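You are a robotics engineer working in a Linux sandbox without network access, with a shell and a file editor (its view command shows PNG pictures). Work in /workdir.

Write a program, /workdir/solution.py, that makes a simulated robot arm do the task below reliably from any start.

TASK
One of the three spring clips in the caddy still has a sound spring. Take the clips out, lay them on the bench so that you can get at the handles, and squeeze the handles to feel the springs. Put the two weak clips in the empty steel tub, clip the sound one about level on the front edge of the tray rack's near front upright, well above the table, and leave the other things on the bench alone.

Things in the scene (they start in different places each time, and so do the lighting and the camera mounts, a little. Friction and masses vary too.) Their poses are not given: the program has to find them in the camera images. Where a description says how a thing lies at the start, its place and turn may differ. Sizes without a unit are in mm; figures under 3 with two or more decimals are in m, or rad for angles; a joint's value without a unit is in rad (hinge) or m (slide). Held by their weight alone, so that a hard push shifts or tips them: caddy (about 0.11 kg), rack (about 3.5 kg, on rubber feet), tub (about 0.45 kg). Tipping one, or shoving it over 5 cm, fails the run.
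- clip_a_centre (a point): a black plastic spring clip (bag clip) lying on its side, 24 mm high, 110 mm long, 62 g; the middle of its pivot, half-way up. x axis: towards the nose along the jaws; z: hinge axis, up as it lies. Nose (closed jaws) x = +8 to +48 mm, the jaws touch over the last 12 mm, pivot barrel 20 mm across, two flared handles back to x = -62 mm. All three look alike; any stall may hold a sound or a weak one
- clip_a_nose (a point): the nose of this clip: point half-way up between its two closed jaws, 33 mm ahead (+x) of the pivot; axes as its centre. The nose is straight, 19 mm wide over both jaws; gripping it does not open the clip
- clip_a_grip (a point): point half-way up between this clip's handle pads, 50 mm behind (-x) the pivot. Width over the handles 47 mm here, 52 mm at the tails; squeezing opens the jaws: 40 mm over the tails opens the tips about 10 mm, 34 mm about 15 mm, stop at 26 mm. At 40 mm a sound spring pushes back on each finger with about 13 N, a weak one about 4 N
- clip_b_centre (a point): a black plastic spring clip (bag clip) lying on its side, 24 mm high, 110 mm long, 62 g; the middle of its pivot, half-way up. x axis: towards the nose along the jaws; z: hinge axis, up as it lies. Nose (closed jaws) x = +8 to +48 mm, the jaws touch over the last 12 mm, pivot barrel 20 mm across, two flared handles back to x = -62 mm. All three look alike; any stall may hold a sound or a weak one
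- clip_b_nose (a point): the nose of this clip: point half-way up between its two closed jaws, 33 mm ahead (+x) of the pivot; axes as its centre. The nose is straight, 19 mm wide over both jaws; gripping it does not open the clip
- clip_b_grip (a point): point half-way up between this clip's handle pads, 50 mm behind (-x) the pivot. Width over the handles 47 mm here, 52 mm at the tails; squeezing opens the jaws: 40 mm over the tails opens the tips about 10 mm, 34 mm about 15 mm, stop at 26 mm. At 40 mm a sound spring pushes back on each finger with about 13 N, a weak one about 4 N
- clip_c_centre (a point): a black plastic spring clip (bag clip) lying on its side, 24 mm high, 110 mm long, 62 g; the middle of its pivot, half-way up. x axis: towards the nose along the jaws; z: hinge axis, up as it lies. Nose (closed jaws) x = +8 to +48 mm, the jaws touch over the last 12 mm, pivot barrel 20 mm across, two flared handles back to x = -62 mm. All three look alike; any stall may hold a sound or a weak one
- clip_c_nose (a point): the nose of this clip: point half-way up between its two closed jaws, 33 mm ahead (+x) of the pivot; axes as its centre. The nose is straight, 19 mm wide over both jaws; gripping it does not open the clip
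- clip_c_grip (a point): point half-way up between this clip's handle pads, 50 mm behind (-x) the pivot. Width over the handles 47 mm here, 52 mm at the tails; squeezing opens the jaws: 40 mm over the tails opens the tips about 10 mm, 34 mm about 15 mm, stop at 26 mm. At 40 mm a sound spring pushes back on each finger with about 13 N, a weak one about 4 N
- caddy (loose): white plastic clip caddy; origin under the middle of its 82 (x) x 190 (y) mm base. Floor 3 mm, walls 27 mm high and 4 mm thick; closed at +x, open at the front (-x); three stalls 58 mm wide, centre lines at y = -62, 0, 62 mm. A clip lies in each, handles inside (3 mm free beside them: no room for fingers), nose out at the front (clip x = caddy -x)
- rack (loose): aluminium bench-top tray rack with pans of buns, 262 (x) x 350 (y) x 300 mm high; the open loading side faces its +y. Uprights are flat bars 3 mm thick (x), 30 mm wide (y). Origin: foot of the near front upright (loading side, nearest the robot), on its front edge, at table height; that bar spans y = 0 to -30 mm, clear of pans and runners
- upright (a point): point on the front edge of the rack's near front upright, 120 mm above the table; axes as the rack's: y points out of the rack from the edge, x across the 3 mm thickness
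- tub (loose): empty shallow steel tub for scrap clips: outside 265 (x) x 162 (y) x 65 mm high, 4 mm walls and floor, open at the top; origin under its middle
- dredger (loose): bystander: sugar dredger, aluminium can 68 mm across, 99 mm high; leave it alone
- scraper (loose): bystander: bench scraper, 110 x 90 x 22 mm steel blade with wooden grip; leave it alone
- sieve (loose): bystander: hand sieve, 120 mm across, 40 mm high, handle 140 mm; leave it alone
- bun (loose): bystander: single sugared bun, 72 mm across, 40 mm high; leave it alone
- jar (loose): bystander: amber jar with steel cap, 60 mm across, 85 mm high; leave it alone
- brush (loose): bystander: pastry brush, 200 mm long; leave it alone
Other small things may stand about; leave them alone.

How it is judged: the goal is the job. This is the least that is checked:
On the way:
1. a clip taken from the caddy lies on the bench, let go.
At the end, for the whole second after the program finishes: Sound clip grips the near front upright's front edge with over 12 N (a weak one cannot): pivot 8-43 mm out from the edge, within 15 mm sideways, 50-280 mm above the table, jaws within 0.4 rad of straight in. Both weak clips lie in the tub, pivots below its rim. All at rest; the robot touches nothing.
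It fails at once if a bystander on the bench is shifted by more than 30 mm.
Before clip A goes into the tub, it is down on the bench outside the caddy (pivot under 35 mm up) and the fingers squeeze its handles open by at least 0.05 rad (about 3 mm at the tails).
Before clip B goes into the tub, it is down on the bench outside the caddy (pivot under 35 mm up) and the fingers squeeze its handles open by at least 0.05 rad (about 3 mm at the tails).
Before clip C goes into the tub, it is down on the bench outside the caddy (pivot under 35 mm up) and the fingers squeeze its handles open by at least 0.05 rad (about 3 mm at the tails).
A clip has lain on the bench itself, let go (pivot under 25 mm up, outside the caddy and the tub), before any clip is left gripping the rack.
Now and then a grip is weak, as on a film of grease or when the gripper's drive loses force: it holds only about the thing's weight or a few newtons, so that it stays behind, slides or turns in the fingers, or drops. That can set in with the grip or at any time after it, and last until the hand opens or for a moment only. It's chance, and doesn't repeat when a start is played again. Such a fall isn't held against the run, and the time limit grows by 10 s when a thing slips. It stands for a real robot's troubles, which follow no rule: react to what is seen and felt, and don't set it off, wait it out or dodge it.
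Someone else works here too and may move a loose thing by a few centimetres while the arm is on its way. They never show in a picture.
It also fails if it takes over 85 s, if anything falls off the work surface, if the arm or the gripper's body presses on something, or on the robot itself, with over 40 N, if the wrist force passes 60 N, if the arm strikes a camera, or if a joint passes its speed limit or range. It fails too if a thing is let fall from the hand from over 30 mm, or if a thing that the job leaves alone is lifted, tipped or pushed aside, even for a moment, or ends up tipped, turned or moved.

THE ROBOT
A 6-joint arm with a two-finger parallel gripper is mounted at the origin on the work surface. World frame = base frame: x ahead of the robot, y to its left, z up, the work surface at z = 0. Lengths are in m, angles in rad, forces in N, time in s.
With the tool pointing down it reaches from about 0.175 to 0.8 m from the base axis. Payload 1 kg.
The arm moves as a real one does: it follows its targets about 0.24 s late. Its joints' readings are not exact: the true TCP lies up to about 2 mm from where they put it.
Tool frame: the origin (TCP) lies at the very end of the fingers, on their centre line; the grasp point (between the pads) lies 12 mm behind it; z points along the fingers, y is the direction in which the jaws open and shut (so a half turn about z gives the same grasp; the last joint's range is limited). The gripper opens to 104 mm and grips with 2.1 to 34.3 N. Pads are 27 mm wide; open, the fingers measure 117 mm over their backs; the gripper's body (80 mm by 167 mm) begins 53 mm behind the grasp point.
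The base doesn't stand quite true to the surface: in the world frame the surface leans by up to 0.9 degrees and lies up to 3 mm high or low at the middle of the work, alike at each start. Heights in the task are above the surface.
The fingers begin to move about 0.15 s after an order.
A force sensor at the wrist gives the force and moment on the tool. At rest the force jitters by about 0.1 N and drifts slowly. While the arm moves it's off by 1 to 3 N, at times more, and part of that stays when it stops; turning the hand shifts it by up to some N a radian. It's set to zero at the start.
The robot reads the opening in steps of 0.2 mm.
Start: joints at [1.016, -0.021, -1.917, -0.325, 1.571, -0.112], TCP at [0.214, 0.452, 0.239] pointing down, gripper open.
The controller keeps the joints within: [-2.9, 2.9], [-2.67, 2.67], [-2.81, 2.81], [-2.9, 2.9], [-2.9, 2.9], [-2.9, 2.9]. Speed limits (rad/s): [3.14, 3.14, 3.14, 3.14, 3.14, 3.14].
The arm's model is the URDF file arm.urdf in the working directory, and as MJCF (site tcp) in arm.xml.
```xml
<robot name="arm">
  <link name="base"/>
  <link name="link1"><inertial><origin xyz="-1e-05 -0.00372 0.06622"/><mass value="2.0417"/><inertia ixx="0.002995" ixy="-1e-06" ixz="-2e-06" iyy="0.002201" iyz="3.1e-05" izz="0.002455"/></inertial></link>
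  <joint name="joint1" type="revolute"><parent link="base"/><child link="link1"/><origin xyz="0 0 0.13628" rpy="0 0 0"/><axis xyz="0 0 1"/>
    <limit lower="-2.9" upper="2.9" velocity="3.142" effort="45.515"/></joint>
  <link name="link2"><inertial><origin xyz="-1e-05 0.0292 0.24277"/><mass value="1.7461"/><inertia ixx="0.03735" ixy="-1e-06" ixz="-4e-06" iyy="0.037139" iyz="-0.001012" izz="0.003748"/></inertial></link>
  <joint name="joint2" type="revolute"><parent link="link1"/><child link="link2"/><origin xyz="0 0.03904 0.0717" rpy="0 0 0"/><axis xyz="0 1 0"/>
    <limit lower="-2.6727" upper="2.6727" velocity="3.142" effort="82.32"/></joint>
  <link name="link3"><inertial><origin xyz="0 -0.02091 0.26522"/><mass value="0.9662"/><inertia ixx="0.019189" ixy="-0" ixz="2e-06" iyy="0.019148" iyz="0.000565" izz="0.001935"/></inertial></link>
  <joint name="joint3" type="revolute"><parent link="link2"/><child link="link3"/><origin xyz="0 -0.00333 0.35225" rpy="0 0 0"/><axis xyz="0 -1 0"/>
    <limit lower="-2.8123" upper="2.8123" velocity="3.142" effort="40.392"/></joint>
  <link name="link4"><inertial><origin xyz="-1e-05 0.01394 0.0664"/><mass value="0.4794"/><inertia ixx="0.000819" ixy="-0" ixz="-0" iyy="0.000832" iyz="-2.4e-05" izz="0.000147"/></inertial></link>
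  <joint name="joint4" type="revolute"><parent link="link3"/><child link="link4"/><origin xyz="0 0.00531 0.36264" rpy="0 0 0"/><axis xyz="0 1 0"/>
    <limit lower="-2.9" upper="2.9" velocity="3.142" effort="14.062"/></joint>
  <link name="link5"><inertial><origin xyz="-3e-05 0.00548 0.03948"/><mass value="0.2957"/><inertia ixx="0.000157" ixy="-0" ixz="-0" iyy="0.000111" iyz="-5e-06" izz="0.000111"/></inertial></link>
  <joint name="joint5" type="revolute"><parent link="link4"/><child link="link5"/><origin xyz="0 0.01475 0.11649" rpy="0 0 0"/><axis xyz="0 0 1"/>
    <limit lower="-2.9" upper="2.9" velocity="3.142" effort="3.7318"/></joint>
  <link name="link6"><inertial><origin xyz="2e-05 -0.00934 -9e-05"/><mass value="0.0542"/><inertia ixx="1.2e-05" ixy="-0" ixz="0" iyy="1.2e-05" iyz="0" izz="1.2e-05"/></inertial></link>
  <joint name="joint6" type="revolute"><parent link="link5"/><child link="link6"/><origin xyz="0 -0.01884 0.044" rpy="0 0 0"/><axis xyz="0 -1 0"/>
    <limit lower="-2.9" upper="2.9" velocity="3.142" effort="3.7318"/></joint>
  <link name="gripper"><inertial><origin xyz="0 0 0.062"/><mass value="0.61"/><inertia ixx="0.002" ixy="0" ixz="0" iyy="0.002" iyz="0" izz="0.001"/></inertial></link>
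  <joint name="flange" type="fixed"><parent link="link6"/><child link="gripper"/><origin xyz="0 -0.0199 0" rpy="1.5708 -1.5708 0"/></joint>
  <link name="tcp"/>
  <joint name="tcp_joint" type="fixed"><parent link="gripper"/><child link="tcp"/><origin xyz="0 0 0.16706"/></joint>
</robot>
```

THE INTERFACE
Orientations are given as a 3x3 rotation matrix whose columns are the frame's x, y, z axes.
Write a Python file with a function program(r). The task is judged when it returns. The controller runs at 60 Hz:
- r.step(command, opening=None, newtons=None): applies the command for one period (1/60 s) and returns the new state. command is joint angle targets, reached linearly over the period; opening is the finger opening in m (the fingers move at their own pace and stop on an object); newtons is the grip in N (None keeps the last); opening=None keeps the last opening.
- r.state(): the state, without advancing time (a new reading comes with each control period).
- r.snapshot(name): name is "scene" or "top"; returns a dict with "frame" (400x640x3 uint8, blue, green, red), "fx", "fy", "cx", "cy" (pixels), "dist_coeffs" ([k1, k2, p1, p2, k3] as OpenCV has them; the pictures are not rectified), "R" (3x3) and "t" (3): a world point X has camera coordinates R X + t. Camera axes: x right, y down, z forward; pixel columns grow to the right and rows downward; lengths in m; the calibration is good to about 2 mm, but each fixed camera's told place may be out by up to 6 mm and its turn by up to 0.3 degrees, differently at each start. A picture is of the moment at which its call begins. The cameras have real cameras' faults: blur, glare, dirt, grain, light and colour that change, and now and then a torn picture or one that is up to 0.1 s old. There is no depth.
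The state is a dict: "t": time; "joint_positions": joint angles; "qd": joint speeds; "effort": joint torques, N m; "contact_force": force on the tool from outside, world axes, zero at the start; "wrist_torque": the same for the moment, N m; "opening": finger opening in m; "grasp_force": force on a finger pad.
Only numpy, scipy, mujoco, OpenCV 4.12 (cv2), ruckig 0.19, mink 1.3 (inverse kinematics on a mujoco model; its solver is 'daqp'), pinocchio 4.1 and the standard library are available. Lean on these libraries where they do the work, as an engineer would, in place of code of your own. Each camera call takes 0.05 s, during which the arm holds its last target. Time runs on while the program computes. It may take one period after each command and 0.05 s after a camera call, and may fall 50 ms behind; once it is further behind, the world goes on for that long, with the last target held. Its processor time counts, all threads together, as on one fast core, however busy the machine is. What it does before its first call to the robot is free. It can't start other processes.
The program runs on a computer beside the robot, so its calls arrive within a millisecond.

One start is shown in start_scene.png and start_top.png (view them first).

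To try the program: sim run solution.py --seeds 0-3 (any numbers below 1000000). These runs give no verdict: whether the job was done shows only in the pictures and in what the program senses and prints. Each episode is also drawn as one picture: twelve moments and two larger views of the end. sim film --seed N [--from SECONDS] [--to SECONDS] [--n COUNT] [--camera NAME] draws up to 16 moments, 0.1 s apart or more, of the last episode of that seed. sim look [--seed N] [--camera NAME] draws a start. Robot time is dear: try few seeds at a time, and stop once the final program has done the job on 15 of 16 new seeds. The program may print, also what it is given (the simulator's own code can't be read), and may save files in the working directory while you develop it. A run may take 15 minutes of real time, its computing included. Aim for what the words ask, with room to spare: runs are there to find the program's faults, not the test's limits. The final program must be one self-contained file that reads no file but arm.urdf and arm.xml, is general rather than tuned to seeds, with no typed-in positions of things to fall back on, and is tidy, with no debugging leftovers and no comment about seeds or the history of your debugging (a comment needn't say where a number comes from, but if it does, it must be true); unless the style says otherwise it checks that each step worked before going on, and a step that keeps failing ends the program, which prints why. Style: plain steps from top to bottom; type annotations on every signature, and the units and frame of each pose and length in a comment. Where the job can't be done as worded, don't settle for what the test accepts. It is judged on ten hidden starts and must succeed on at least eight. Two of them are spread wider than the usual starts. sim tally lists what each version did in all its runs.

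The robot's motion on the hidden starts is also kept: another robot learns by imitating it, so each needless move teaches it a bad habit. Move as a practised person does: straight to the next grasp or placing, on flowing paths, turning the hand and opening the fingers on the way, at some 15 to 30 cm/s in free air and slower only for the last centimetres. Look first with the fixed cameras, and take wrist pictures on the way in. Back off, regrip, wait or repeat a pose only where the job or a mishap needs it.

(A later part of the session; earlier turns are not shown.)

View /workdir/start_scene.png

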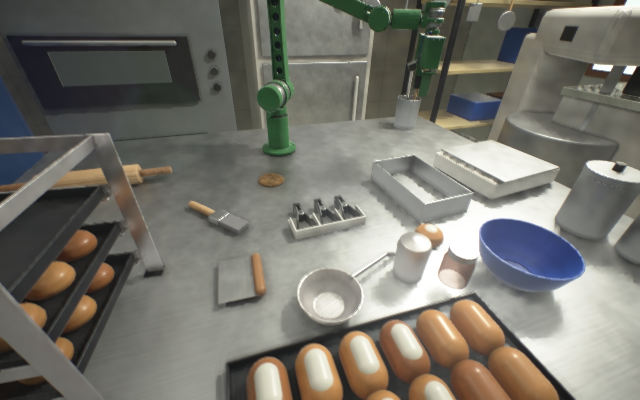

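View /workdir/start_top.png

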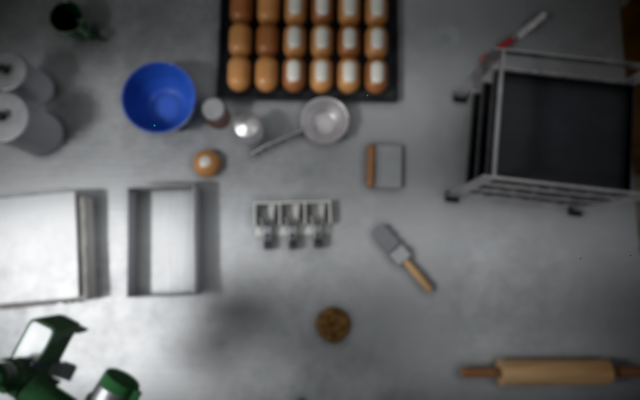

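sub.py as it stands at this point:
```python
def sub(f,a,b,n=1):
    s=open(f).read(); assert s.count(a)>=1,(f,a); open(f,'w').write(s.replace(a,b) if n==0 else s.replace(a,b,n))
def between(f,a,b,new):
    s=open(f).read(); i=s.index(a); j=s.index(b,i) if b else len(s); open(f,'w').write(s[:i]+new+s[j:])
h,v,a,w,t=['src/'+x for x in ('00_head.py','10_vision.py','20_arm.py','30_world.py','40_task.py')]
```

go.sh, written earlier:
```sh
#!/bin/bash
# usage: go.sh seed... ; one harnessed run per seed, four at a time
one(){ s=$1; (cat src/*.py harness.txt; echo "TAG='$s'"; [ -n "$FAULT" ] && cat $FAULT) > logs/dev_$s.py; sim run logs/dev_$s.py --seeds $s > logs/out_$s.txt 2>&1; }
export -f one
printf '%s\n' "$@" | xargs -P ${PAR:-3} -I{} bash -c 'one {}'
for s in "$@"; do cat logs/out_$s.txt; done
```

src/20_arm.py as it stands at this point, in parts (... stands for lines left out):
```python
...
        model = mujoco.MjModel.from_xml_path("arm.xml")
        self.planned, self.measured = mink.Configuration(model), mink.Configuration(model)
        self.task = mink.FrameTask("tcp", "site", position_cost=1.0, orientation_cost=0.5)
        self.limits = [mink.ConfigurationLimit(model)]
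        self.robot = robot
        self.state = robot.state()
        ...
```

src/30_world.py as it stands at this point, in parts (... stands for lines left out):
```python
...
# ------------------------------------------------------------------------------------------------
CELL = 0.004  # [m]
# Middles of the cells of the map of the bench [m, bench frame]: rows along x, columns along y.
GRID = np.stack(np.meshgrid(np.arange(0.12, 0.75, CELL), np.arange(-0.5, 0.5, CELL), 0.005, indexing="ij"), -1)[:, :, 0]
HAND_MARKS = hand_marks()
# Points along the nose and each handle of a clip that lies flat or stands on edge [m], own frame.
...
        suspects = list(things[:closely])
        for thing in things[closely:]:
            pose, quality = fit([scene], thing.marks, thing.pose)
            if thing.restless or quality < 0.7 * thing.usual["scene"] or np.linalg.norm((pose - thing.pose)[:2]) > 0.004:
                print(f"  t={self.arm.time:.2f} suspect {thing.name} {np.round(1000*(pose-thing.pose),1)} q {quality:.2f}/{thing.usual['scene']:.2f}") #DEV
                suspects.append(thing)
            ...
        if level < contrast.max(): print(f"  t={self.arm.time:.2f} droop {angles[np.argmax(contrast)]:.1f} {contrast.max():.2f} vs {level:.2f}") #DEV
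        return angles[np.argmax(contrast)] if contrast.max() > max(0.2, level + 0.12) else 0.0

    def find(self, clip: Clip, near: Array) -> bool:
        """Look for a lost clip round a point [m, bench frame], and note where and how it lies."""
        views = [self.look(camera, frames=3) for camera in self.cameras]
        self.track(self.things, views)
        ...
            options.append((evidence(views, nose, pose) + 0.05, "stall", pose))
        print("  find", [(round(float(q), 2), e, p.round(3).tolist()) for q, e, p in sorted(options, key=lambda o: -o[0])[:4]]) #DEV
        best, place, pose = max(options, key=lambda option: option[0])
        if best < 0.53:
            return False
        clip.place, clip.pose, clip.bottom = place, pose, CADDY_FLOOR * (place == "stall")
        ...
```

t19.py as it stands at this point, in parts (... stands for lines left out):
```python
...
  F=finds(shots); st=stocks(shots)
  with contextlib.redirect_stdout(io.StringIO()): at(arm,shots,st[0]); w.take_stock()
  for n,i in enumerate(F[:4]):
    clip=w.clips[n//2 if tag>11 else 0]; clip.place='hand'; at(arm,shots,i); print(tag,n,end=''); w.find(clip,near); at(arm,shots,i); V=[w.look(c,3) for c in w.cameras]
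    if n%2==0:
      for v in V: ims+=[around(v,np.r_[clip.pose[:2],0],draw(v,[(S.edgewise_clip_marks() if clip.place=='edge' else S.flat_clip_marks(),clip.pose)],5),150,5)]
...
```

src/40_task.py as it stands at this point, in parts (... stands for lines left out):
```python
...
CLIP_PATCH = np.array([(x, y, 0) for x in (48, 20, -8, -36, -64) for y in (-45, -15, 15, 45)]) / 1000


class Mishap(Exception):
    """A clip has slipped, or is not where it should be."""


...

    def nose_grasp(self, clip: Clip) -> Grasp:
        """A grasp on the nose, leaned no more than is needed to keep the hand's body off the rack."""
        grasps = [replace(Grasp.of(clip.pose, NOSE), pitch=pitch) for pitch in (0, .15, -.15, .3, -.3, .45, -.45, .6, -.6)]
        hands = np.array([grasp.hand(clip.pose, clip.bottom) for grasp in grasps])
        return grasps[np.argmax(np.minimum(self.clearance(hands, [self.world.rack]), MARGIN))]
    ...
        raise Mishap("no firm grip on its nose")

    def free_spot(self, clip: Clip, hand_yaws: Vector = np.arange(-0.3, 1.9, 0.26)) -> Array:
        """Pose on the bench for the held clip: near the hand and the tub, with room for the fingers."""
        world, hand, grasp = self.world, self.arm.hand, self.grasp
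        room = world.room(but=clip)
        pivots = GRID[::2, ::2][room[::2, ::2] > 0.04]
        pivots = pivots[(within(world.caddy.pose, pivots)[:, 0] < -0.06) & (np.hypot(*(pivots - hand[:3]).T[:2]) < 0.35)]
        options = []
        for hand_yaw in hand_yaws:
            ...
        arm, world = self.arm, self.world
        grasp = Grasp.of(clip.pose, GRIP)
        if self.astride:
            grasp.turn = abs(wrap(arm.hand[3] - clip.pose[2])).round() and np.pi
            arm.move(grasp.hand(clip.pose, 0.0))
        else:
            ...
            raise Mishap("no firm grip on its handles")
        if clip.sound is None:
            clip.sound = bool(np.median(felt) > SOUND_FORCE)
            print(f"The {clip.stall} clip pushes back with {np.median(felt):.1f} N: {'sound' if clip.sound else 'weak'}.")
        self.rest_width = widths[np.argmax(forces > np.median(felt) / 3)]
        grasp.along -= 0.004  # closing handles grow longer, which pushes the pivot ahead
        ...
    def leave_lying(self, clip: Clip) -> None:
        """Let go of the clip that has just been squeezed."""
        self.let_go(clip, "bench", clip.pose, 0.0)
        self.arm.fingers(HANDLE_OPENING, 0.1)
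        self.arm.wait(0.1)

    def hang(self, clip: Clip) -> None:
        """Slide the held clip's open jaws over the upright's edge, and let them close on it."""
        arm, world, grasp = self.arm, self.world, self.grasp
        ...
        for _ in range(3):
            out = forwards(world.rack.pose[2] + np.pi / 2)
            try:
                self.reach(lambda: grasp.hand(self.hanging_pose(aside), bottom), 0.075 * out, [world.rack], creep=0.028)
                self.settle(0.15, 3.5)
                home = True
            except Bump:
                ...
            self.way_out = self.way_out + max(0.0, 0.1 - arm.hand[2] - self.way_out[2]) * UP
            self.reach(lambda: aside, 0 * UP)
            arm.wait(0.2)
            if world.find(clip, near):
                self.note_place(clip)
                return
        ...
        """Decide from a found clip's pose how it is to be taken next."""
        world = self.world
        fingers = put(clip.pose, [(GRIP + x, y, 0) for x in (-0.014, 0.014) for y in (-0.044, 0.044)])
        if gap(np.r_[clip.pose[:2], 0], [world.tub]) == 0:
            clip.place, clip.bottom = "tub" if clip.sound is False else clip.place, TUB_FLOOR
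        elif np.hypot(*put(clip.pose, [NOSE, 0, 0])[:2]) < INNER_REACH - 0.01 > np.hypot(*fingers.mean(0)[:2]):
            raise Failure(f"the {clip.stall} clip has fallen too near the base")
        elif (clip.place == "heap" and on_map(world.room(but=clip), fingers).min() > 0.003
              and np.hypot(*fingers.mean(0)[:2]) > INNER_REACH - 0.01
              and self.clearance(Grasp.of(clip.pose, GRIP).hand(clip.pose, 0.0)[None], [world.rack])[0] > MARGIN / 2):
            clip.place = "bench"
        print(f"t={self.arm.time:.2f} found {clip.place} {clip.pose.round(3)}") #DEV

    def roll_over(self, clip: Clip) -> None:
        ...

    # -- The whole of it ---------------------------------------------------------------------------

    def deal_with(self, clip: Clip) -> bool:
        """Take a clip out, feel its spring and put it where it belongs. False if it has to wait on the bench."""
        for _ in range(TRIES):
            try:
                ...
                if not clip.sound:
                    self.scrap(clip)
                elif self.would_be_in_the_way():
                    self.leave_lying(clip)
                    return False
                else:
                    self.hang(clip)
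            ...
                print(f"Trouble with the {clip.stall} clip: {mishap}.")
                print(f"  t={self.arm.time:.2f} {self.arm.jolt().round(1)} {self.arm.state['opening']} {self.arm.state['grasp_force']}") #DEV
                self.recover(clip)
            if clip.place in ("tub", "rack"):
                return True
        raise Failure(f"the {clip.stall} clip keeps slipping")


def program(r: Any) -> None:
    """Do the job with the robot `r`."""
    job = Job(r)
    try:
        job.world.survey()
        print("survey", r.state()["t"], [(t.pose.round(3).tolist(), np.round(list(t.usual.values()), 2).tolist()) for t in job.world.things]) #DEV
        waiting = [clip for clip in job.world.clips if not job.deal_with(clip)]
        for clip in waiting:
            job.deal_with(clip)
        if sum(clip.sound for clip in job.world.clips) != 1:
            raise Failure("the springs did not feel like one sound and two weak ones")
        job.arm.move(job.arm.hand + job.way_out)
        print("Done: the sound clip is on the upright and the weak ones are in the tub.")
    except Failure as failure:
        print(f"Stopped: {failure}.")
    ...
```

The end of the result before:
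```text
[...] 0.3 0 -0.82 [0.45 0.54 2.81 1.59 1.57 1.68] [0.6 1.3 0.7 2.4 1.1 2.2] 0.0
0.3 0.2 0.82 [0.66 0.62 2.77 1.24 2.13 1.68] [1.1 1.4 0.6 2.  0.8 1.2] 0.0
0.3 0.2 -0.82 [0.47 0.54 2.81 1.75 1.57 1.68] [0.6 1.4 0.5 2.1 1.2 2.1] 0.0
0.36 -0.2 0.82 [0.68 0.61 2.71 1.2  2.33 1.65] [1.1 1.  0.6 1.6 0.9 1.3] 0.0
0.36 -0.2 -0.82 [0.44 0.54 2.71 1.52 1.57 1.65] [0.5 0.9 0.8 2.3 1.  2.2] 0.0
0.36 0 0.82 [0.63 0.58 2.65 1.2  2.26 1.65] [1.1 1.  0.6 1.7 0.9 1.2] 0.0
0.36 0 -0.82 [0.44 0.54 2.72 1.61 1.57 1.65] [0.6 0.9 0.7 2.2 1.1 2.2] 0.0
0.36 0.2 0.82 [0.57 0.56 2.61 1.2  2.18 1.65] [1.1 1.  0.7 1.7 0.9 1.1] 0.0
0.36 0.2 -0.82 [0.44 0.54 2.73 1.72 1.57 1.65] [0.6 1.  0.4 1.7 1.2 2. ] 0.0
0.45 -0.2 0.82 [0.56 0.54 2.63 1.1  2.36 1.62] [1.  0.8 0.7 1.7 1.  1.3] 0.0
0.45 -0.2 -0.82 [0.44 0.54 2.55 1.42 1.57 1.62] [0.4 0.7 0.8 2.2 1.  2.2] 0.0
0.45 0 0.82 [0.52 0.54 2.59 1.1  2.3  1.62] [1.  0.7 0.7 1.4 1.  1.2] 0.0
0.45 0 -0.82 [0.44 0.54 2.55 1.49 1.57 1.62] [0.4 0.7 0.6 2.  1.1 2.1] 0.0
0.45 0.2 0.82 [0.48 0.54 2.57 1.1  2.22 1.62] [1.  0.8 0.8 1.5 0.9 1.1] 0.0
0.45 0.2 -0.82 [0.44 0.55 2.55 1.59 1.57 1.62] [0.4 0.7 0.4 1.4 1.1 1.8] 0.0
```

```bash
cd /workdir && python - <<'E'
from sub import *
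sub(a,"mink.ConfigurationLimit(model)","mink.ConfigurationLimit(model, min_distance_from_limits=0.012)")
sub(w,"if best < 0.53:","if best < enough:")
sub(w,'''near: Array) -> bool:
        """Look for a lost clip round a point [m, bench frame], and note where and how it lies."""''','''near: Array, enough: float) -> bool:
        """Look for a lost clip round a point [m, bench frame]; with `enough` evidence (0 to 1), note how it lies."""''')
E
sed -i 's/w.find(clip,near)/w.find(clip,near,.53)/' t19.py; sed -i 's/world.find(clip, near)/world.find(clip, near, 0.53)/' src/40_task.py
FAULT=1 PAR=4 ./go.sh 11 15 | grep -v -e calib -e 'spot [ctr]' -e 'search tub'
```

```text
seed 11: ran (51.06 s, 1.21 s of it while the program computed)
  peaks (forces smoothed over 0.04 s; joint_speed as a share of its limit): {'wrist_N': 11.8, 'joint_speed': 0.68}
  printed:
    survey 0.6417 [([0.497, -0.043, -0.518], [0.74, 0.8]), ([0.382, 0.359, 0.034], [0.35, 0.59]), ([0.458, -0.342, -0.072], [0.59, 0.4])]
    t=4.14 nose pitch 0 along 0.0336 w 0.0184
      spot [ 0.352  0.02  -1.882] 0.031
    The right clip pushes back with 2.6 N: weak.
    t=7.91 squeezed rest 0.0513 along -0.0540 w 0.0255
       ### fault (0.75, 'slide', 9) at 8.66
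    Trouble with the right clip: it slipped in the fingers.
      t=8.69 [0.1 0.7 1.3] 0.0437 1.63549937758944
      spot [ 0.352  0.02  -1.882] 0.031
      find [(0.7, 'edge', [0.376, -0.01, -1.589]), (0.61, 'edge', [0.38, -0.008, -1.443]), (0.57, 'heap', [0.372, -0.013, -1.396]), (0.55, 'edge', [0.366, -0.007, -1.826])]
    t=13.34 found edge [ 0.376 -0.01  -1.589]
      spot [ 0.328  0.044 -2.901] 0.034
      find [(0.64, 'heap', [0.329, 0.05, -2.723]), (0.54, 'heap', [0.341, 0.063, 0.802]), (0.49, 'edge', [0.331, 0.036, -3.126]), (0.46, 'edge', [0.332, 0.03, 2.983])]
    t=21.88 found bench [ 0.329  0.05  -2.723]
    t=24.82 squeezed rest 0.0513 along -0.0540 w 0.0258
    t=27.64 tub
    t=31.04 nose pitch 0 along 0.0330 w 0.0184
      spot [ 0.384  0.076 -1.882] 0.031
    The middle clip pushes back with 2.6 N: weak.
    t=34.81 squeezed rest 0.0513 along -0.0540 w 0.0258
    t=37.34 tub
    t=40.56 nose pitch 0 along 0.0333 w 0.0184
      spot [ 0.424  0.108 -1.622] 0.031
    The left clip pushes back with 10.7 N: sound.
    t=44.42 squeezed rest 0.0513 along -0.0540 w 0.0260
    t=47.48 rack
      jaws 0.0501 0.0
    Done: the sound clip is on the upright and the weak ones are in the tub.
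seed 11 drawn, picture: /workdir/pics/film_59_11.png
1 run
seed 15: ran (51.62 s, 1.05 s of it while the program computed)
  peaks (forces smoothed over 0.04 s; joint_speed as a share of its limit): {'wrist_N': 12.71, 'joint_speed': 0.67}
  printed:
    survey 0.775 [([0.609, -0.01, -0.512], [0.67, 0.57]), ([0.406, 0.371, 0.114], [0.46, 0.54]), ([0.445, -0.334, 0.095], [0.47, 0.56])]
      t=4.26 track tub [-0.2 -2.3  0.2] q 0.49/0.50
    t=4.34 nose pitch 0 along 0.0340 w 0.0184
      spot [ 0.44   0.052 -1.622] 0.033
    The right clip pushes back with 2.6 N: weak.
    t=8.22 squeezed rest 0.0513 along -0.0540 w 0.0253
       ### fault (0.75, 'slide', 9) at 8.97
    Trouble with the right clip: it slipped in the fingers.
      t=9.01 [0.  0.2 0.1] 0.043930000000000004 1.6230550593172666
      spot [ 0.416  0.028 -1.622] 0.03
      find [(0.71, 'edge', [0.432, 0.028, -1.356]), (0.7, 'edge', [0.43, 0.027, -1.421]), (0.57, 'heap', [0.431, 0.024, -1.28]), (0.49, 'edge', [0.428, 0.039, 1.703])]
    t=13.81 found edge [ 0.432  0.028 -1.356]
      spot [ 0.4    0.044 -2.819] 0.042
      find [(0.78, 'heap', [0.401, 0.049, -2.662]), (0.56, 'edge', [0.403, 0.042, -2.932]), (0.54, 'heap', [0.378, 0.035, -2.667]), (0.51, 'heap', [0.41, 0.064, 0.933])]
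    t=22.32 found bench [ 0.401  0.049 -2.662]
    t=25.33 squeezed rest 0.0513 along -0.0540 w 0.0258
    t=28.20 tub
    t=31.55 nose pitch 0 along 0.0330 w 0.0184
      spot [ 0.472  0.108 -1.622] 0.032
    The middle clip pushes back with 10.7 N: sound.
    t=35.43 squeezed rest 0.0513 along -0.0540 w 0.0260
    t=38.47 rack
      jaws 0.0501 0.1
    t=42.58 nose pitch 0 along 0.0333 w 0.0184
      spot [ 0.504  0.14  -1.362] 0.03
      t=46.48 search caddy [ 0.2  0.1 -2.6] q 0.40->0.39/0.59
    The left clip pushes back with 2.6 N: weak.
    t=46.57 squeezed rest 0.0513 along -0.0540 w 0.0255
    t=49.02 tub
    Done: the sound clip is on the upright and the weak ones are in the tub.
seed 15 drawn, picture: /workdir/pics/film_60_15.png
1 run
```

```bash
cd /workdir && python - <<'E'
from sub import *
sub(w,"if best < enough:","if best < 0.53:")
sub(w,'''near: Array, enough: float) -> bool:
        """Look for a lost clip round a point [m, bench frame]; with `enough` evidence (0 to 1), note how it lies."""''','''near: Array) -> bool:
        """Look for a lost clip round a point [m, bench frame], and note where and how it lies."""''')
sub(t,"world.find(clip, near, 0.53)","world.find(clip, near)")
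sub(t,'''class Mishap(Exception):
    """A clip has slipped, or is not where it should be."""''','''class Mishap(Failure):
    """A clip has slipped, or is not where it should be; the step may be tried again."""''')
sub(t,"grasp.turn = abs(wrap(arm.hand[3] - clip.pose[2])).round() and np.pi","grasp.turn = 0.0 if abs(wrap(arm.hand[3] - clip.pose[2])) < np.pi / 2 else np.pi")
sub(t,'f"the {clip.stall} clip keeps slipping"','f"{TRIES} tries with the {clip.stall} clip have gone wrong"')
sub(t,'''        elif np.hypot(*put(clip.pose, [NOSE, 0, 0])[:2]) < INNER_REACH - 0.01 > np.hypot(*fingers.mean(0)[:2]):
            raise Failure(f"the {clip.stall} clip has fallen too near the base")
        elif (clip.place == "heap" and on_map(world.room(but=clip), fingers).min() > 0.003
              and np.hypot(*fingers.mean(0)[:2]) > INNER_REACH - 0.01
              and self.clearance(Grasp.of(clip.pose, GRIP).hand(clip.pose, 0.0)[None], [world.rack])[0] > MARGIN / 2):
            clip.place = "bench"
''','''        elif (clip.place == "heap" and handles_in_reach and on_map(world.room(but=clip), fingers).min() > 0.003
              and self.clearance(Grasp.of(clip.pose, GRIP).hand(clip.pose, 0.0)[None], [world.rack])[0] > MARGIN / 2):
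            clip.place = "bench"
        elif not nose_in_reach:
            raise Failure(f"the {clip.stall} clip has fallen too near the base")
''')
sub(t,'''        if gap(np.r_[clip.pose[:2], 0], [world.tub]) == 0:''','''        radii = np.linalg.norm(put(clip.pose, [NOSE * X, GRIP * X]), axis=1)
        nose_in_reach, handles_in_reach = radii > INNER_REACH - 0.01
        if gap(np.r_[clip.pose[:2], 0], [world.tub]) == 0:''')
sub(w,'''GRID = np.stack(np.meshgrid(np.arange(0.12, 0.75, CELL), np.arange(-0.5, 0.5, CELL), 0.005, indexing="ij"), -1)[:, :, 0]''','''GRID = np.array([[(x, y, 0.005) for y in np.arange(-0.5, 0.5, CELL)] for x in np.arange(0.12, 0.75, CELL)])''')
sub(w,'''            if thing.restless or quality < 0.7 * thing.usual["scene"] or np.linalg.norm((pose - thing.pose)[:2]) > 0.004:''','''            moved = np.linalg.norm((pose - thing.pose)[:2]) > 0.004
            if moved or thing.restless or quality < 0.7 * thing.usual["scene"]:''')
sub(t,'''        grasps = [replace(Grasp.of(clip.pose, NOSE), pitch=pitch) for pitch in (0, .15, -.15, .3, -.3, .45, -.45, .6, -.6)]''','''        pitches = sorted(0.15 * np.arange(4, -5, -1), key=abs)
        grasps = [replace(Grasp.of(clip.pose, NOSE), pitch=pitch) for pitch in pitches]''')
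sub(t,'''        pivots = pivots[(within(world.caddy.pose, pivots)[:, 0] < -0.06) & (np.hypot(*(pivots - hand[:3]).T[:2]) < 0.35)]''','''        before_caddy = within(world.caddy.pose, pivots)[:, 0] < -0.06
        pivots = pivots[before_caddy & (np.linalg.norm((pivots - hand[:3])[:, :2], axis=1) < 0.35)]''')
sub(t,'''                self.reach(lambda: grasp.hand(self.hanging_pose(aside), bottom), 0.075 * out, [world.rack], creep=0.028)''','''                self.reach(lambda: grasp.hand(self.hanging_pose(aside), bottom), 0.075 * out, [world.rack],
                           creep=0.028)''')
sub(t,'''            print(f"The {clip.stall} clip pushes back with {np.median(felt):.1f} N: {'sound' if clip.sound else 'weak'}.")''','''            verdict = "sound" if clip.sound else "weak"
            print(f"The {clip.stall} clip pushes back with {np.median(felt):.1f} N: {verdict}.")''')
sub(t,'''        """Pose on the bench for the held clip: near the hand and the tub, with room for the fingers."""''','''        """Pose on the bench for the held clip: near the hand and the tub, with room for the fingers.

        The hand is to lay it down at one of the `hand_yaws` [rad, bench frame].
        """''')
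sub(t,'''    job = Job(r)
    try:
        job.world.survey()
''','''    job = Job(r)
    try:
        # 1. Find the caddy, the rack and the tub.
        job.world.survey()
''')
between(t,"        waiting = [clip",'        print("Done','''        # 2. Lay out, feel and put away each clip, starting on the rack's side.
        for clip in job.world.clips:
            job.deal_with(clip)
        # 3. Hang the sound clip now, if it would have been in the way earlier.
        for clip in job.world.clips:
            if clip.place == "bench":
                job.deal_with(clip)
        # 4. Draw the hand clear.
        job.arm.move(job.arm.hand + job.way_out)
        if sorted(clip.place for clip in job.world.clips) != ["rack", "tub", "tub"]:
            raise Failure("the springs did not feel like one sound and two weak ones")
''')
sub(t,'''    def deal_with(self, clip: Clip) -> bool:
        """Take a clip out, feel its spring and put it where it belongs. False if it has to wait on the bench."""''','''    def deal_with(self, clip: Clip) -> None:
        """Take a clip out, feel its spring and put it where it belongs, unless it has to wait on the bench."""''')
sub(t,'''                    self.leave_lying(clip)
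                    return False''','''                    self.leave_lying(clip)
                    return''')
sub(t,'''            if clip.place in ("tub", "rack"):
                return True''','''            if clip.place in ("tub", "rack"):
                return''')
sub(t,'''        self.arm.fingers(HANDLE_OPENING, 0.1)
        self.arm.wait(0.1)
''','''        self.arm.fingers(HANDLE_OPENING, 0.1)
        self.arm.wait(0.1)
        self.way_out = 0.06 * UP
''')
E
cat > build.sh <<'E'
cat src/*.py | grep -v '#DEV' | python -c "import sys;print(sys.stdin.read().rstrip())" > solution.py
E
sh build.sh; python -m pyflakes solution.py 2>&1 | head; awk 'length>120{print FILENAME":"FNR": "length}' solution.py; python - <<'E'
import ast
src=open('/workdir/solution.py').read(); T=ast.parse(src)
for n in ast.walk(T):
    if isinstance(n,ast.FunctionDef):
        if n.returns is None or any(a.annotation is None and a.arg not in('self','cls') for a in n.args.args): print('ann',n.name)
        if not ast.get_docstring(n): print('nodoc',n.name)
import re,collections
c=collections.Counter(re.findall(r'\w+',src)); print([n.name for n in ast.walk(T) if isinstance(n,ast.FunctionDef) and c[n.name]<2],[a.name for n in ast.walk(T) if isinstance(n,(ast.Import,ast.ImportFrom)) for a in n.names if c[a.asname or a.name]<2])
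E
sed -n '/^# The job/,$p' solution.py
```

```text
nodoc __init__
nodoc __init__
nodoc __init__
nodoc time
nodoc __init__
nodoc obstacles
nodoc __init__
nodoc aim
nodoc pose
['program'] ['annotations']
# The job
# ------------------------------------------------------------------------------------------------
UP, ROLL = np.eye(6)[[2, 5]]  # unit changes of the hand's pose
INNER_REACH = 0.295  # at the bench, the elbow's limit keeps the hand this far from the base axis [m]
MARGIN = 0.014  # wanted between the hand, or its load, and anything it passes [m]
NOSE_OPENING, HANDLE_OPENING = 0.052, 0.074  # [m]
GRASP_HEIGHT = 0.016  # of the grasp point above a clip's underside [m]
SOUND_FORCE = 7.0  # with the handles squeezed to 40 mm, a sound spring pushes harder than this [N]
HANG_OUT, HANG_HEIGHT = 0.025, 0.135  # the hung clip's pivot: out from the edge, above the bench [m]
TRIES = 5


def ring(x0: float, x1: float, y: float, z: float) -> Array:
    """Points [m] round the rectangle x0..x1, -y..y at height z, all four given in mm."""
    xs, ys = np.linspace(x0, x1, int((x1 - x0) / 9) + 2), np.linspace(-y, y, int(y / 8) + 2)
    return np.array([(a, b, z) for a in xs for b in (-y, y)] + [(a, b, z) for a in (x0, x1) for b in ys]) / 1000


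# The hand's body, finger carriages, side box and wrist [m], from the grasp point along the tool's axes.
BODY = np.vstack([ring(-24, 24, 84, z) for z in (-73, -116, -160)]
                 + [ring(-20, 20, 62, -53), ring(-57, -24, 22, -56), ring(-28, 28, 28, -220)])
# A clip with its jaws open, and the patch of bench that it and the open fingers need [m], clip's frame.
CLIP_OUTLINE = np.array([(x, s * y, z) for x, y in ((48, 20), (24, 14), (0, 10), (-30, 18), (-62, 26))
                         for s in (-1, 1) for z in (0, 24)]) / 1000
CLIP_PATCH = np.array([(x, y, 0) for x in (48, 20, -8, -36, -64) for y in (-45, -15, 15, 45)]) / 1000


class Mishap(Failure):
    """A clip has slipped, or is not where it should be; the step may be tried again."""


class Bump(Mishap):
    """The hand, or the clip in it, has met something."""


@dataclass
class Grasp:
    """How the hand takes a clip."""
    along: float  # place of the grasp point on the clip's x axis [m]
    turn: float  # yaw of the hand less yaw of the clip: 0 or pi
    pitch: float = 0.0  # of the hand [rad]
    width: float = 0.0  # opening while it holds the clip [m]
    taken_at: Array | None = None  # hand pose at which the fingers closed
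    taken_from: str = ""  # the clip's place before that

    @classmethod
    def of(cls, pose: Array, along: float) -> Grasp:
        """The grasp on a clip at `pose` that keeps the last joint well inside its range."""
        easy = min(0.6, np.arctan2(pose[1], pose[0]) + 1.0)
        return cls(along, 0.0 if abs(wrap(pose[2] - easy)) < np.pi / 2 else np.pi)

    @property
    def height(self) -> float:
        """Of the grasp point above the clip's underside, with the pads' lowest corner 4 mm up [m]."""
        return GRASP_HEIGHT + max(0.0, PAD_DEPTH * (np.cos(self.pitch) - 1) + 0.0135 * abs(np.sin(self.pitch)))

    def hand(self, pose: Array, bottom: float) -> Array:
        """Hand pose for a clip at `pose` with its underside `bottom` [m] above the bench."""
        point = put(pose, [self.along, 0, bottom + self.height])
        first_joint = np.arctan2(point[1], point[0]) - np.arcsin(0.056 / np.hypot(*point[:2]))
        return np.r_[point, first_joint + np.clip(wrap(pose[2] + self.turn - first_joint), -2.85, 2.85), self.pitch, 0]

    def load(self) -> Array:
        """The held clip's outline [m], from the grasp point along the tool's axes."""
        return (CLIP_OUTLINE - [self.along, 0, self.height]) @ tool_axes(np.array([0, 0, 0, self.turn, self.pitch, 0]))


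def forwards(yaw: float) -> Array:
    """Unit step along the bench in the direction `yaw`, as a change of the hand's pose."""
    return np.array([np.cos(yaw), np.sin(yaw), 0, 0, 0, 0])


class Job:
    """The steps of the job."""

    def __init__(self, robot: Any) -> None:
        self.arm = Arm(robot)
        self.world = World(self.arm)
        self.grasp: Grasp | None = None  # while a clip is held
        self.way_out = 0 * UP  # first leg of the next move: clear of what the hand has just let go [m]
        self.astride = False  # the open fingers are still on either side of the clip just let go
        self.rest_width = 0.0  # opening at which the handles last squeezed began to push back [m]

    # -- Getting about -----------------------------------------------------------------------------

    def clearance(self, hands: Array, things: Sequence[Thing | Clip]) -> Array:
        """Least distance [m] from the hand and its load to the things, for each hand pose."""
        held = self.grasp.load() if self.grasp else ring(-14, 14, 44, 12)
        return gap(hands[:, None, :3] + np.vstack([BODY, held]) @ tool_axes(hands).transpose(0, 2, 1), things).min(1)

    def route(self, goal: Array, way_out: Array, way_in: Array) -> Array:
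        """A path to `goal` with the given first and last legs, bent up or off the rack if it must be."""
        start, off_rack = self.arm.hand, forwards(self.world.rack.pose[2] + np.pi / 2)
        best, best_room = None, -1.0
        for rise, early, late in sorted(itertools.product((0, 0.02, 0.05), (0, 0.04, 0.09), (0, 0.04, 0.09)), key=sum):
            a, b = start + way_out, goal + way_in
            a[2], b[2] = np.minimum([a[2] + rise, b[2] + rise * (way_in[2] > 0)], max(a[2], b[2]) + rise)
            path = rounded([start, a, a + early * off_rack, b + late * off_rack, b, goal])
            s = lengths(path)
            middle = path[(s > np.linalg.norm(way_out)) & (s < s[-1] - np.linalg.norm(way_in))]
            if len(middle) == 0:
                return path
            room = self.clearance(middle[::1 + len(middle) // 16], self.world.obstacles()).min()
            if room > best_room + 0.002:
                best, best_room = path, room
            if room > MARGIN:
                break
        return best

    def reach(self, aim: Callable[[], Array], way_in: Array, watch: Sequence[Thing] = (),
              opening: float | None = None, creep: float = 0.0) -> None:
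        """Go to the hand pose that `aim` gives, by the last leg `way_in` [m], watching things and the grip.

        The fingers take the `opening` [m] on the way, and the last `creep` [m] are slow.
        """
        arm, world = self.arm, self.world
        last_leg = np.linalg.norm(way_in)
        for _ in range(TRIES):
            goal = aim()
            path = self.route(goal, self.way_out, way_in)
            length = lengths(path)[-1]
            clear_at = length - np.linalg.norm(self.way_out) - 0.05
            looks = [left for left in (0.025, 0.06, 0.13, 0.22) if watch and left < length - 0.02]
            self.way_out, self.astride = 0 * UP, False
            for left in arm.follow(path, creep):
                if opening and left < max(clear_at, last_leg):
                    arm.opening = opening
                self.check_touch(3.5 if left < creep else 9.0)
                if looks and left < looks[-1]:
                    looks.pop()
                    scene = world.look(world.scene)
                    self.check_seat(scene)
                    world.glance(watch, scene, closely=not looks)
                    arm.trim = aim() - goal
                    if np.linalg.norm(arm.trim * METRIC) > 0.006:
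                        self.way_out = way_in * max(0.0, 1 - left / last_leg)
                        break
            else:
                return
        raise Failure("the target will not keep still")

    def check_touch(self, limit: float) -> None:
        """Stop if the grip gives way, or if the wrist feels a jolt of over `limit` [N]."""
        arm, grasp = self.arm, self.grasp
        if grasp and abs(arm.felt("opening") - grasp.width) > 0.004:
            raise Mishap("it slipped in the fingers")
        # A clip that is well on its way by the nose is best laid down as planned, even from a weak grip.
        if grasp and arm.felt("grasp_force") < FIRM / 2 and (grasp.along < 0 or self.barely_lifted()):
            raise Mishap("the grip went weak")
        if np.linalg.norm(arm.jolt()) > limit:
            arm.halt()
            raise Bump("the hand met something")

    def check_seat(self, scene: View) -> None:
        """Stop if a clip held by its handles is seen to have turned in the fingers."""
        if self.grasp and self.grasp.along < 0 and self.world.droop(scene, self.grasp.turn):
            raise Mishap("it turned in the fingers")

    def settle(self, seconds: float, limit: float = 9.0) -> None:
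        """Let the arm catch up with its target, still feeling for a jolt of over `limit` [N]."""
        for _ in range(round(seconds / PERIOD)):
            self.arm.tick()
            self.check_touch(limit)

    def firm(self, narrowest: float, widest: float) -> bool:
        """Wait for the closing fingers; True if they grip firmly at an opening in the given range [m]."""
        arm, end = self.arm, self.arm.time + 0.4
        while arm.time < end:
            arm.tick()
            if arm.felt("grasp_force", 2) > 0.8 * FIRM:
                return narrowest < arm.state["opening"] < widest
        return False

    def hold(self, clip: Clip, grasp: Grasp, way_out: Array) -> None:
        """Note that the clip is in the hand, and by which first leg [m] it is to leave."""
        self.grasp = replace(grasp, width=self.arm.state["opening"], taken_at=self.arm.hand, taken_from=clip.place)
        clip.place, self.way_out, self.astride = "hand", way_out, False

    def let_go(self, clip: Clip, place: str, pose: Array, bottom: float) -> None:
        """Note that the clip is out of the hand, at `pose` with its underside `bottom` [m] up."""
        clip.place, clip.pose, clip.bottom = place, pose, bottom
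        self.grasp = None

    # -- From the caddy to the bench ---------------------------------------------------------------

    def nose_grasp(self, clip: Clip) -> Grasp:
        """A grasp on the nose, leaned no more than is needed to keep the hand's body off the rack."""
        pitches = sorted(0.15 * np.arange(4, -5, -1), key=abs)
        grasps = [replace(Grasp.of(clip.pose, NOSE), pitch=pitch) for pitch in pitches]
        hands = np.array([grasp.hand(clip.pose, clip.bottom) for grasp in grasps])
        return grasps[np.argmax(np.minimum(self.clearance(hands, [self.world.rack]), MARGIN))]

    def take_by_nose(self, clip: Clip) -> None:
        """Grip a clip's nose."""
        arm, world = self.arm, self.world
        grasp = self.nose_grasp(clip)

        def aim() -> Array:
            nonlocal grasp
            if self.clearance(grasp.hand(clip.pose, clip.bottom)[None], [world.rack])[0] < MARGIN / 2:
                grasp = self.nose_grasp(clip)
            return grasp.hand(clip.pose, clip.bottom)

        if not self.astride:
            self.reach(aim, 0.06 * UP, [world.caddy, world.rack], NOSE_OPENING)
            self.settle(0.1)
        for _ in range(2):
            arm.fingers(0.005, 0.15)
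            world.take_stock()
            if self.firm(0.015, 0.023):
                grasp.along = np.clip(within(clip.pose, arm.hand[:3])[0], NOSE - 0.01, NOSE + 0.01)
                self.hold(clip, grasp, 0.055 * UP + 0.05 * (clip.place == "stall") * forwards(clip.pose[2]))
                return
            missed = not 0.015 < arm.state["opening"] < 0.023
            arm.fingers(NOSE_OPENING, 0.3)
            if missed:
                break
        raise Mishap("no firm grip on its nose")

    def free_spot(self, clip: Clip, hand_yaws: Vector = np.arange(-0.3, 1.9, 0.26)) -> Array:
        """Pose on the bench for the held clip: near the hand and the tub, with room for the fingers.

        The hand is to lay it down at one of the `hand_yaws` [rad, bench frame].
        """
        world, hand, grasp = self.world, self.arm.hand, self.grasp
        room = world.room(but=clip)
        pivots = GRID[::2, ::2][room[::2, ::2] > 0.04]
        before_caddy = within(world.caddy.pose, pivots)[:, 0] < -0.06
        pivots = pivots[before_caddy & (np.linalg.norm((pivots - hand[:3])[:, :2], axis=1) < 0.35)]
        options = []
        for hand_yaw in hand_yaws:
            axes = spin(hand_yaw - grasp.turn)
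            free = on_map(room, pivots[:, None] + CLIP_PATCH @ axes.T).min(1)
            held, nose, grip = ((pivots + along * axes[:, 0])[:, :2] for along in (grasp.along, NOSE, GRIP))
            cost = (np.hypot(*(held - hand[:2]).T) + 0.3 * np.hypot(*(grip - world.tub.pose[:2]).T)
                    + 0.03 * (abs(hand_yaw - hand[3]) + abs(np.pi / 2 - hand_yaw)) + 5 * np.maximum(0.03 - free, 0))
            cost[(free < 0.006) | (np.minimum(np.hypot(*nose.T), np.hypot(*grip.T)) < INNER_REACH)] = np.inf
            options += [(cost[i], np.r_[pivots[i, :2], hand_yaw - grasp.turn])
                        for i in np.argsort(cost)[:25:3] if cost[i] < np.inf]
        tall = [world.rack, *(other for other in world.clips if other.place == "rack")]
        for _, spot in sorted(options, key=lambda option: option[0]):
            hands = np.array([grasp.hand(spot, 0.0), Grasp(GRIP, grasp.turn).hand(spot, 0.0)])
            if gap(hands[:, None, :3] + BODY @ tool_axes(hands).transpose(0, 2, 1), tall).min() > 2 * MARGIN:
                return spot
        raise Failure("there is no free spot on the bench")

    def lay_down(self, clip: Clip) -> None:
        """Lay the held clip on the bench and let go."""
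        grasp, spot = self.grasp, self.free_spot(clip)
        self.reach(lambda: grasp.hand(spot, 0.0005), 0.045 * UP)
        self.settle(0.18)
        self.let_go(clip, "bench", spot, 0.0)
        self.arm.opening, self.astride = HANDLE_OPENING, True
        self.arm.wait(0.12)

    # -- Feeling the spring ------------------------------------------------------------------------

    def squeeze(self, clip: Clip) -> None:
        """Squeeze the handles of a clip on the bench to their stop, feeling the spring, and keep hold."""
        arm, world = self.arm, self.world
        grasp = Grasp.of(clip.pose, GRIP)
        if self.astride:
            grasp.turn = 0.0 if abs(wrap(arm.hand[3] - clip.pose[2])) < np.pi / 2 else np.pi
            arm.move(grasp.hand(clip.pose, 0.0))
        else:
            self.reach(lambda: grasp.hand(clip.pose, 0.0), 0.06 * UP, opening=HANDLE_OPENING)
        self.astride = False
        arm.wait(0.05)
        for _ in range(2):
            began = arm.time
            arm.fingers(0.057, 0.3)
            arm.fingers(0.02, 0.055)
            world.take_stock()
            firm = self.firm(0.022, 0.03)
            widths, forces = np.array([(s["opening"], s["grasp_force"]) for s in arm.history if s["t"] > began]).T
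            felt = forces[(0.036 < widths) & (widths < 0.044)]
            if firm and len(felt) and np.median(felt) > 1.0:
                break
            arm.fingers(HANDLE_OPENING, 0.15)
            arm.wait(0.15)
        else:
            raise Mishap("no firm grip on its handles")
        if clip.sound is None:
            clip.sound = bool(np.median(felt) > SOUND_FORCE)
            verdict = "sound" if clip.sound else "weak"
            print(f"The {clip.stall} clip pushes back with {np.median(felt):.1f} N: {verdict}.")
        self.rest_width = widths[np.argmax(forces > np.median(felt) / 3)]
        grasp.along -= 0.004  # closing handles grow longer, which pushes the pivot ahead
        self.hold(clip, grasp, 0.06 * UP)

    # -- To the tub, or to the rack ----------------------------------------------------------------

    def scrap(self, clip: Clip) -> None:
        """Lay the held clip across the emptier end of the tub."""
        arm, tub, grasp = self.arm, self.world.tub, self.grasp
        inside = [within(tub.pose, [*other.pose[:2], 0])[0] for other in self.world.clips if other.place == "tub"]
        end = -np.sign(inside[0]) if inside else np.sign(within(tub.pose, arm.hand[:3])[0])
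        across = min((-1, 1), key=lambda s: abs(wrap(tub.pose[2] + s * np.pi / 2 + grasp.turn - arm.hand[3])))

        def pose() -> Array:
            return np.r_[put(tub.pose, [0.052 * end, 0.007 * across, 0])[:2], tub.pose[2] + across * np.pi / 2]

        try:
            self.reach(lambda: grasp.hand(pose(), TUB_FLOOR + 0.002), 0.1 * UP, [tub])
            self.settle(0.15)
        except Bump:
            if arm.hand[2] > 0.055:  # any lower, it has only come to rest on the other clip
                raise
        self.let_go(clip, "tub", pose(), TUB_FLOOR)
        arm.fingers(0.066, 0.2)
        arm.wait(0.1)
        self.way_out = 0.1 * UP

    def hanging_pose(self, aside: float = 0.0) -> Array:
        """Pose of a clip on the near front upright, `aside` [m] off its middle along the rack's x."""
        rack = self.world.rack
        return np.r_[put(rack.pose, [aside, HANG_OUT, 0])[:2], rack.pose[2] - np.pi / 2]

    def would_be_in_the_way(self) -> bool:
        """Would a clip on the upright be in the hand's way at a clip that is still in the caddy?"""
        hung = Clip("", "rack", self.hanging_pose(), HANG_HEIGHT - CLIP_HEIGHT / 2)
        return any(self.clearance(Grasp.of(clip.pose, NOSE).hand(clip.pose, clip.bottom)[None], [hung])[0] < MARGIN
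                   for clip in self.world.clips if clip.place == "stall")

    def leave_lying(self, clip: Clip) -> None:
        """Let go of the clip that has just been squeezed."""
        self.let_go(clip, "bench", clip.pose, 0.0)
        self.arm.fingers(HANDLE_OPENING, 0.1)
        self.arm.wait(0.1)
        self.way_out = 0.06 * UP

    def hang(self, clip: Clip) -> None:
        """Slide the held clip's open jaws over the upright's edge, and let them close on it."""
        arm, world, grasp = self.arm, self.world, self.grasp
        bottom, aside = HANG_HEIGHT - CLIP_HEIGHT / 2, 0.0
        for _ in range(3):
            out = forwards(world.rack.pose[2] + np.pi / 2)
            try:
                self.reach(lambda: grasp.hand(self.hanging_pose(aside), bottom), 0.075 * out, [world.rack],
                           creep=0.028)
                self.settle(0.15, 3.5)
                home = True
            except Bump:
                # A jolt near the end only means that the jaws are as far on as they will go.
                home = within(world.rack.pose, arm.hand[:3])[1] + grasp.along < HANG_OUT + 0.008
                # Otherwise the moment about the tool's axis tells which jaw has met the edge.
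                side, push, _ = arm.jolt() @ spin(world.rack.pose[2])
                aside += 0.007 * np.sign(arm.jolt("wrist_torque")[2] - (TIP - grasp.along) * side) * (push > 2)
            if home:
                self.check_seat(world.look(world.scene))
                if self.jaws_hold():
                    self.let_go(clip, "rack", self.hanging_pose(), bottom)
                    arm.fingers(HANDLE_OPENING, 0.2)
                    arm.wait(0.1)
                    self.way_out = 0.05 * out
                    return
            print("The jaws have missed the upright." if home else "A jaw has met the upright's edge.")
            before = world.rack.pose
            arm.move(arm.hand + 0.04 * out)
            arm.wait(0.35)
            self.check_seat(world.take_stock()[1])
            if np.linalg.norm((world.rack.pose - before)[:2]) > 0.006:
                aside = 0.0
        raise Mishap("it will not go on the upright")

    def jaws_hold(self) -> bool:
        """Ease the handles almost open. Jaws that close on the bar take the spring's force off the fingers."""
        arm = self.arm
        arm.opening = arm.state["opening"]
        arm.fingers(self.rest_width - 0.0012, 0.045)
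        arm.wait(0.3)
        if arm.felt("grasp_force") < SOUND_FORCE / 2 and abs(arm.state["opening"] - arm.opening) < 0.002:
            return True
        arm.fingers(0.02, 0.1)
        if not self.firm(0.022, 0.03):
            raise Mishap("it slipped at the upright")
        return False

    # -- After a mishap ----------------------------------------------------------------------------

    def recover(self, clip: Clip) -> None:
        """Set the clip down if it is still in the fingers, then find where it lies."""
        arm, world = self.arm, self.world
        near = arm.tool()[0]
        at_rack = within(world.rack.pose, near)[1] < 0.12 and near[2] > 0.1
        self.way_out = 0.06 * at_rack * forwards(world.rack.pose[2] + np.pi / 2)
        arm.halt()
        arm.wait(0.25)
        if self.grasp and arm.felt("grasp_force") > 0.3 and arm.state["opening"] > self.grasp.width - 0.004:
            if self.barely_lifted():
                self.put_back(clip)
                return
            self.set_down(clip)
            near = arm.tool()[0]
        if self.grasp:
            arm.opening = NOSE_OPENING if self.grasp.along > 0 else HANDLE_OPENING
        self.grasp, self.astride = None, False
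        arm.wait(0.2)
        self.look_for(clip, near)

    def look_for(self, clip: Clip, near: Array) -> None:
        """Find a clip that was lost near a point [m, bench frame]."""
        arm, world = self.arm, self.world
        for swing in (0.6, -0.5):
            # To clear the view, the hand waits above the bench, swung about the base to one side.
            aside = 0.32 * forwards(np.arctan2(near[1], near[0]) + swing) + [0, 0, 0.17, arm.hand[3], 0, 0]
            if self.clearance(aside[None], [world.rack])[0] < 2 * MARGIN:
                continue
            self.way_out = self.way_out + max(0.0, 0.1 - arm.hand[2] - self.way_out[2]) * UP
            self.reach(lambda: aside, 0 * UP)
            arm.wait(0.2)
            if world.find(clip, near):
                self.note_place(clip)
                return
        if clip.sound is not False or gap(near * [1, 1, 0], [world.tub]) > 0.07:
            raise Failure(f"cannot find the {clip.stall} clip again")
        print(f"The {clip.stall} clip was lost at the tub and is not on the bench, so it is taken to be in the tub.")
        clip.place, clip.pose = "tub", np.r_[near[:2], world.tub.pose[2]]

    def barely_lifted(self) -> bool:
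        """Is the hand still close to where it took the clip that it holds?"""
        return np.linalg.norm((self.arm.actual() - self.grasp.taken_at)[:3]) < 0.025

    def put_back(self, clip: Clip) -> None:
        """Return the held clip to where it lay, and open the fingers for a fresh grip."""
        arm, grasp = self.arm, self.grasp
        arm.move(grasp.taken_at)
        arm.wait(0.2)
        self.let_go(clip, grasp.taken_from, clip.pose, clip.bottom)
        arm.fingers(NOSE_OPENING if grasp.along > 0 else HANDLE_OPENING, 0.15)
        arm.wait(0.15)
        self.astride = True

    def set_down(self, clip: Clip) -> None:
        """Lower a clip that may be dangling, on an arc about its free end, so that it comes to lie flat."""
        arm, grasp = self.arm, self.grasp
        goal = grasp.hand(spot := self.free_spot(clip), 0.002)
        arc = [goal]
        if np.hypot(*(arm.hand - goal)[:2]) > 0.02 or arm.hand[2] > 0.08:
            # High enough for a dangling clip to pass over the things on the way.
            high = 0.17 if gap(arm.hand[:3] * [1, 1, 0], [self.world.tub]) < 0.05 else 0.135
            start, free_end = arm.hand + self.way_out, -0.05 * np.sign(grasp.along) * forwards(spot[2])
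            arc = [start, start + max(0.0, high - start[2]) * UP, goal + free_end + (high - goal[2]) * UP,
                   goal + free_end + 0.09 * UP, goal + 0.06 * UP, goal]
        for left in arm.follow(rounded([arm.hand, *arc]), creep=0.11, creep_speed=0.1):
            if left < 0.15:  # a lighter hold lets it swing level
                arm.newtons, arm.opening = (6.0, arm.opening) if grasp.along > 0 else (FIRM, 0.044)
            if arm.felt("contact_force")[2] > 15:
                arm.halt()
                break
        arm.wait(0.2)
        arm.newtons, self.way_out = FIRM, 0 * UP

    def note_place(self, clip: Clip) -> None:
        """Decide from a found clip's pose how it is to be taken next."""
        world = self.world
        fingers = put(clip.pose, [(GRIP + x, y, 0) for x in (-0.014, 0.014) for y in (-0.044, 0.044)])
        radii = np.linalg.norm(put(clip.pose, [NOSE * X, GRIP * X]), axis=1)
        nose_in_reach, handles_in_reach = radii > INNER_REACH - 0.01
        if gap(np.r_[clip.pose[:2], 0], [world.tub]) == 0:
            clip.place, clip.bottom = "tub" if clip.sound is False else clip.place, TUB_FLOOR
        elif (clip.place == "heap" and handles_in_reach and on_map(world.room(but=clip), fingers).min() > 0.003
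              and self.clearance(Grasp.of(clip.pose, GRIP).hand(clip.pose, 0.0)[None], [world.rack])[0] > MARGIN / 2):
            clip.place = "bench"
        elif not nose_in_reach:
            raise Failure(f"the {clip.stall} clip has fallen too near the base")

    def roll_over(self, clip: Clip) -> None:
        """Lean a clip that stands on edge past its balance, so that it comes to lie on its side."""
        arm, world = self.arm, self.world
        grasp, raised = Grasp.of(clip.pose, -0.025), 0.015  # by its upper handle, this much higher than usual [m]
        self.reach(lambda: grasp.hand(clip.pose, raised), 0.08 * UP, opening=NOSE_OPENING)
        self.settle(0.15)
        arm.fingers(0.005, 0.15)
        if not self.firm(0.018, 0.03):
            arm.fingers(NOSE_OPENING, 0.3)
            raise Mishap("no firm grip on its sides")
        self.hold(clip, grasp, 0 * UP)
        # The wrist has most room to lean sideways, so the clip is first turned to point along the arm.
        spot = self.free_spot(clip, np.arctan2(arm.hand[1], arm.hand[0]) + np.array([-0.2, 0.0, 0.2]))
        options = grasp.hand(spot, raised) + np.outer([0.82, -0.82], ROLL)
        leaning = options[np.argmax(self.clearance(options, world.obstacles()))]
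        arm.move(arm.hand + 0.05 * UP, leaning + 0.05 * UP, leaning)
        arm.wait(0.2)
        self.let_go(clip, "heap", spot, 0.0)
        arm.fingers(0.036, 0.05)
        arm.wait(0.2)
        arm.move(leaning - 0.07 * np.r_[tool_axes(leaning)[:, 2], 0, 0, 0])
        self.look_for(clip, leaning[:3])

    # -- The whole of it ---------------------------------------------------------------------------

    def deal_with(self, clip: Clip) -> None:
        """Take a clip out, feel its spring and put it where it belongs, unless it has to wait on the bench."""
        for _ in range(TRIES):
            try:
                if clip.place == "edge":
                    self.roll_over(clip)
                    continue
                if clip.place in ("stall", "heap"):
                    self.take_by_nose(clip)
                    self.lay_down(clip)
                self.squeeze(clip)
                if not clip.sound:
                    self.scrap(clip)
                elif self.would_be_in_the_way():
                    self.leave_lying(clip)
                    return
                else:
                    self.hang(clip)
            except Mishap as mishap:
                print(f"Trouble with the {clip.stall} clip: {mishap}.")
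                self.recover(clip)
            if clip.place in ("tub", "rack"):
                return
        raise Failure(f"{TRIES} tries with the {clip.stall} clip have gone wrong")


def program(r: Any) -> None:
    """Do the job with the robot `r`."""
    job = Job(r)
    try:
        # 1. Find the caddy, the rack and the tub.
        job.world.survey()
        # 2. Lay out, feel and put away each clip, starting on the rack's side.
        for clip in job.world.clips:
            job.deal_with(clip)
        # 3. Hang the sound clip now, if it would have been in the way earlier.
        for clip in job.world.clips:
            if clip.place == "bench":
                job.deal_with(clip)
        # 4. Draw the hand clear.
        job.arm.move(job.arm.hand + job.way_out)
        if sorted(clip.place for clip in job.world.clips) != ["rack", "tub", "tub"]:
            raise Failure("the springs did not feel like one sound and two weak ones")
        print("Done: the sound clip is on the upright and the weak ones are in the tub.")
    except Failure as failure:
        print(f"Stopped: {failure}.")
    job.arm.wait(0.3)
```

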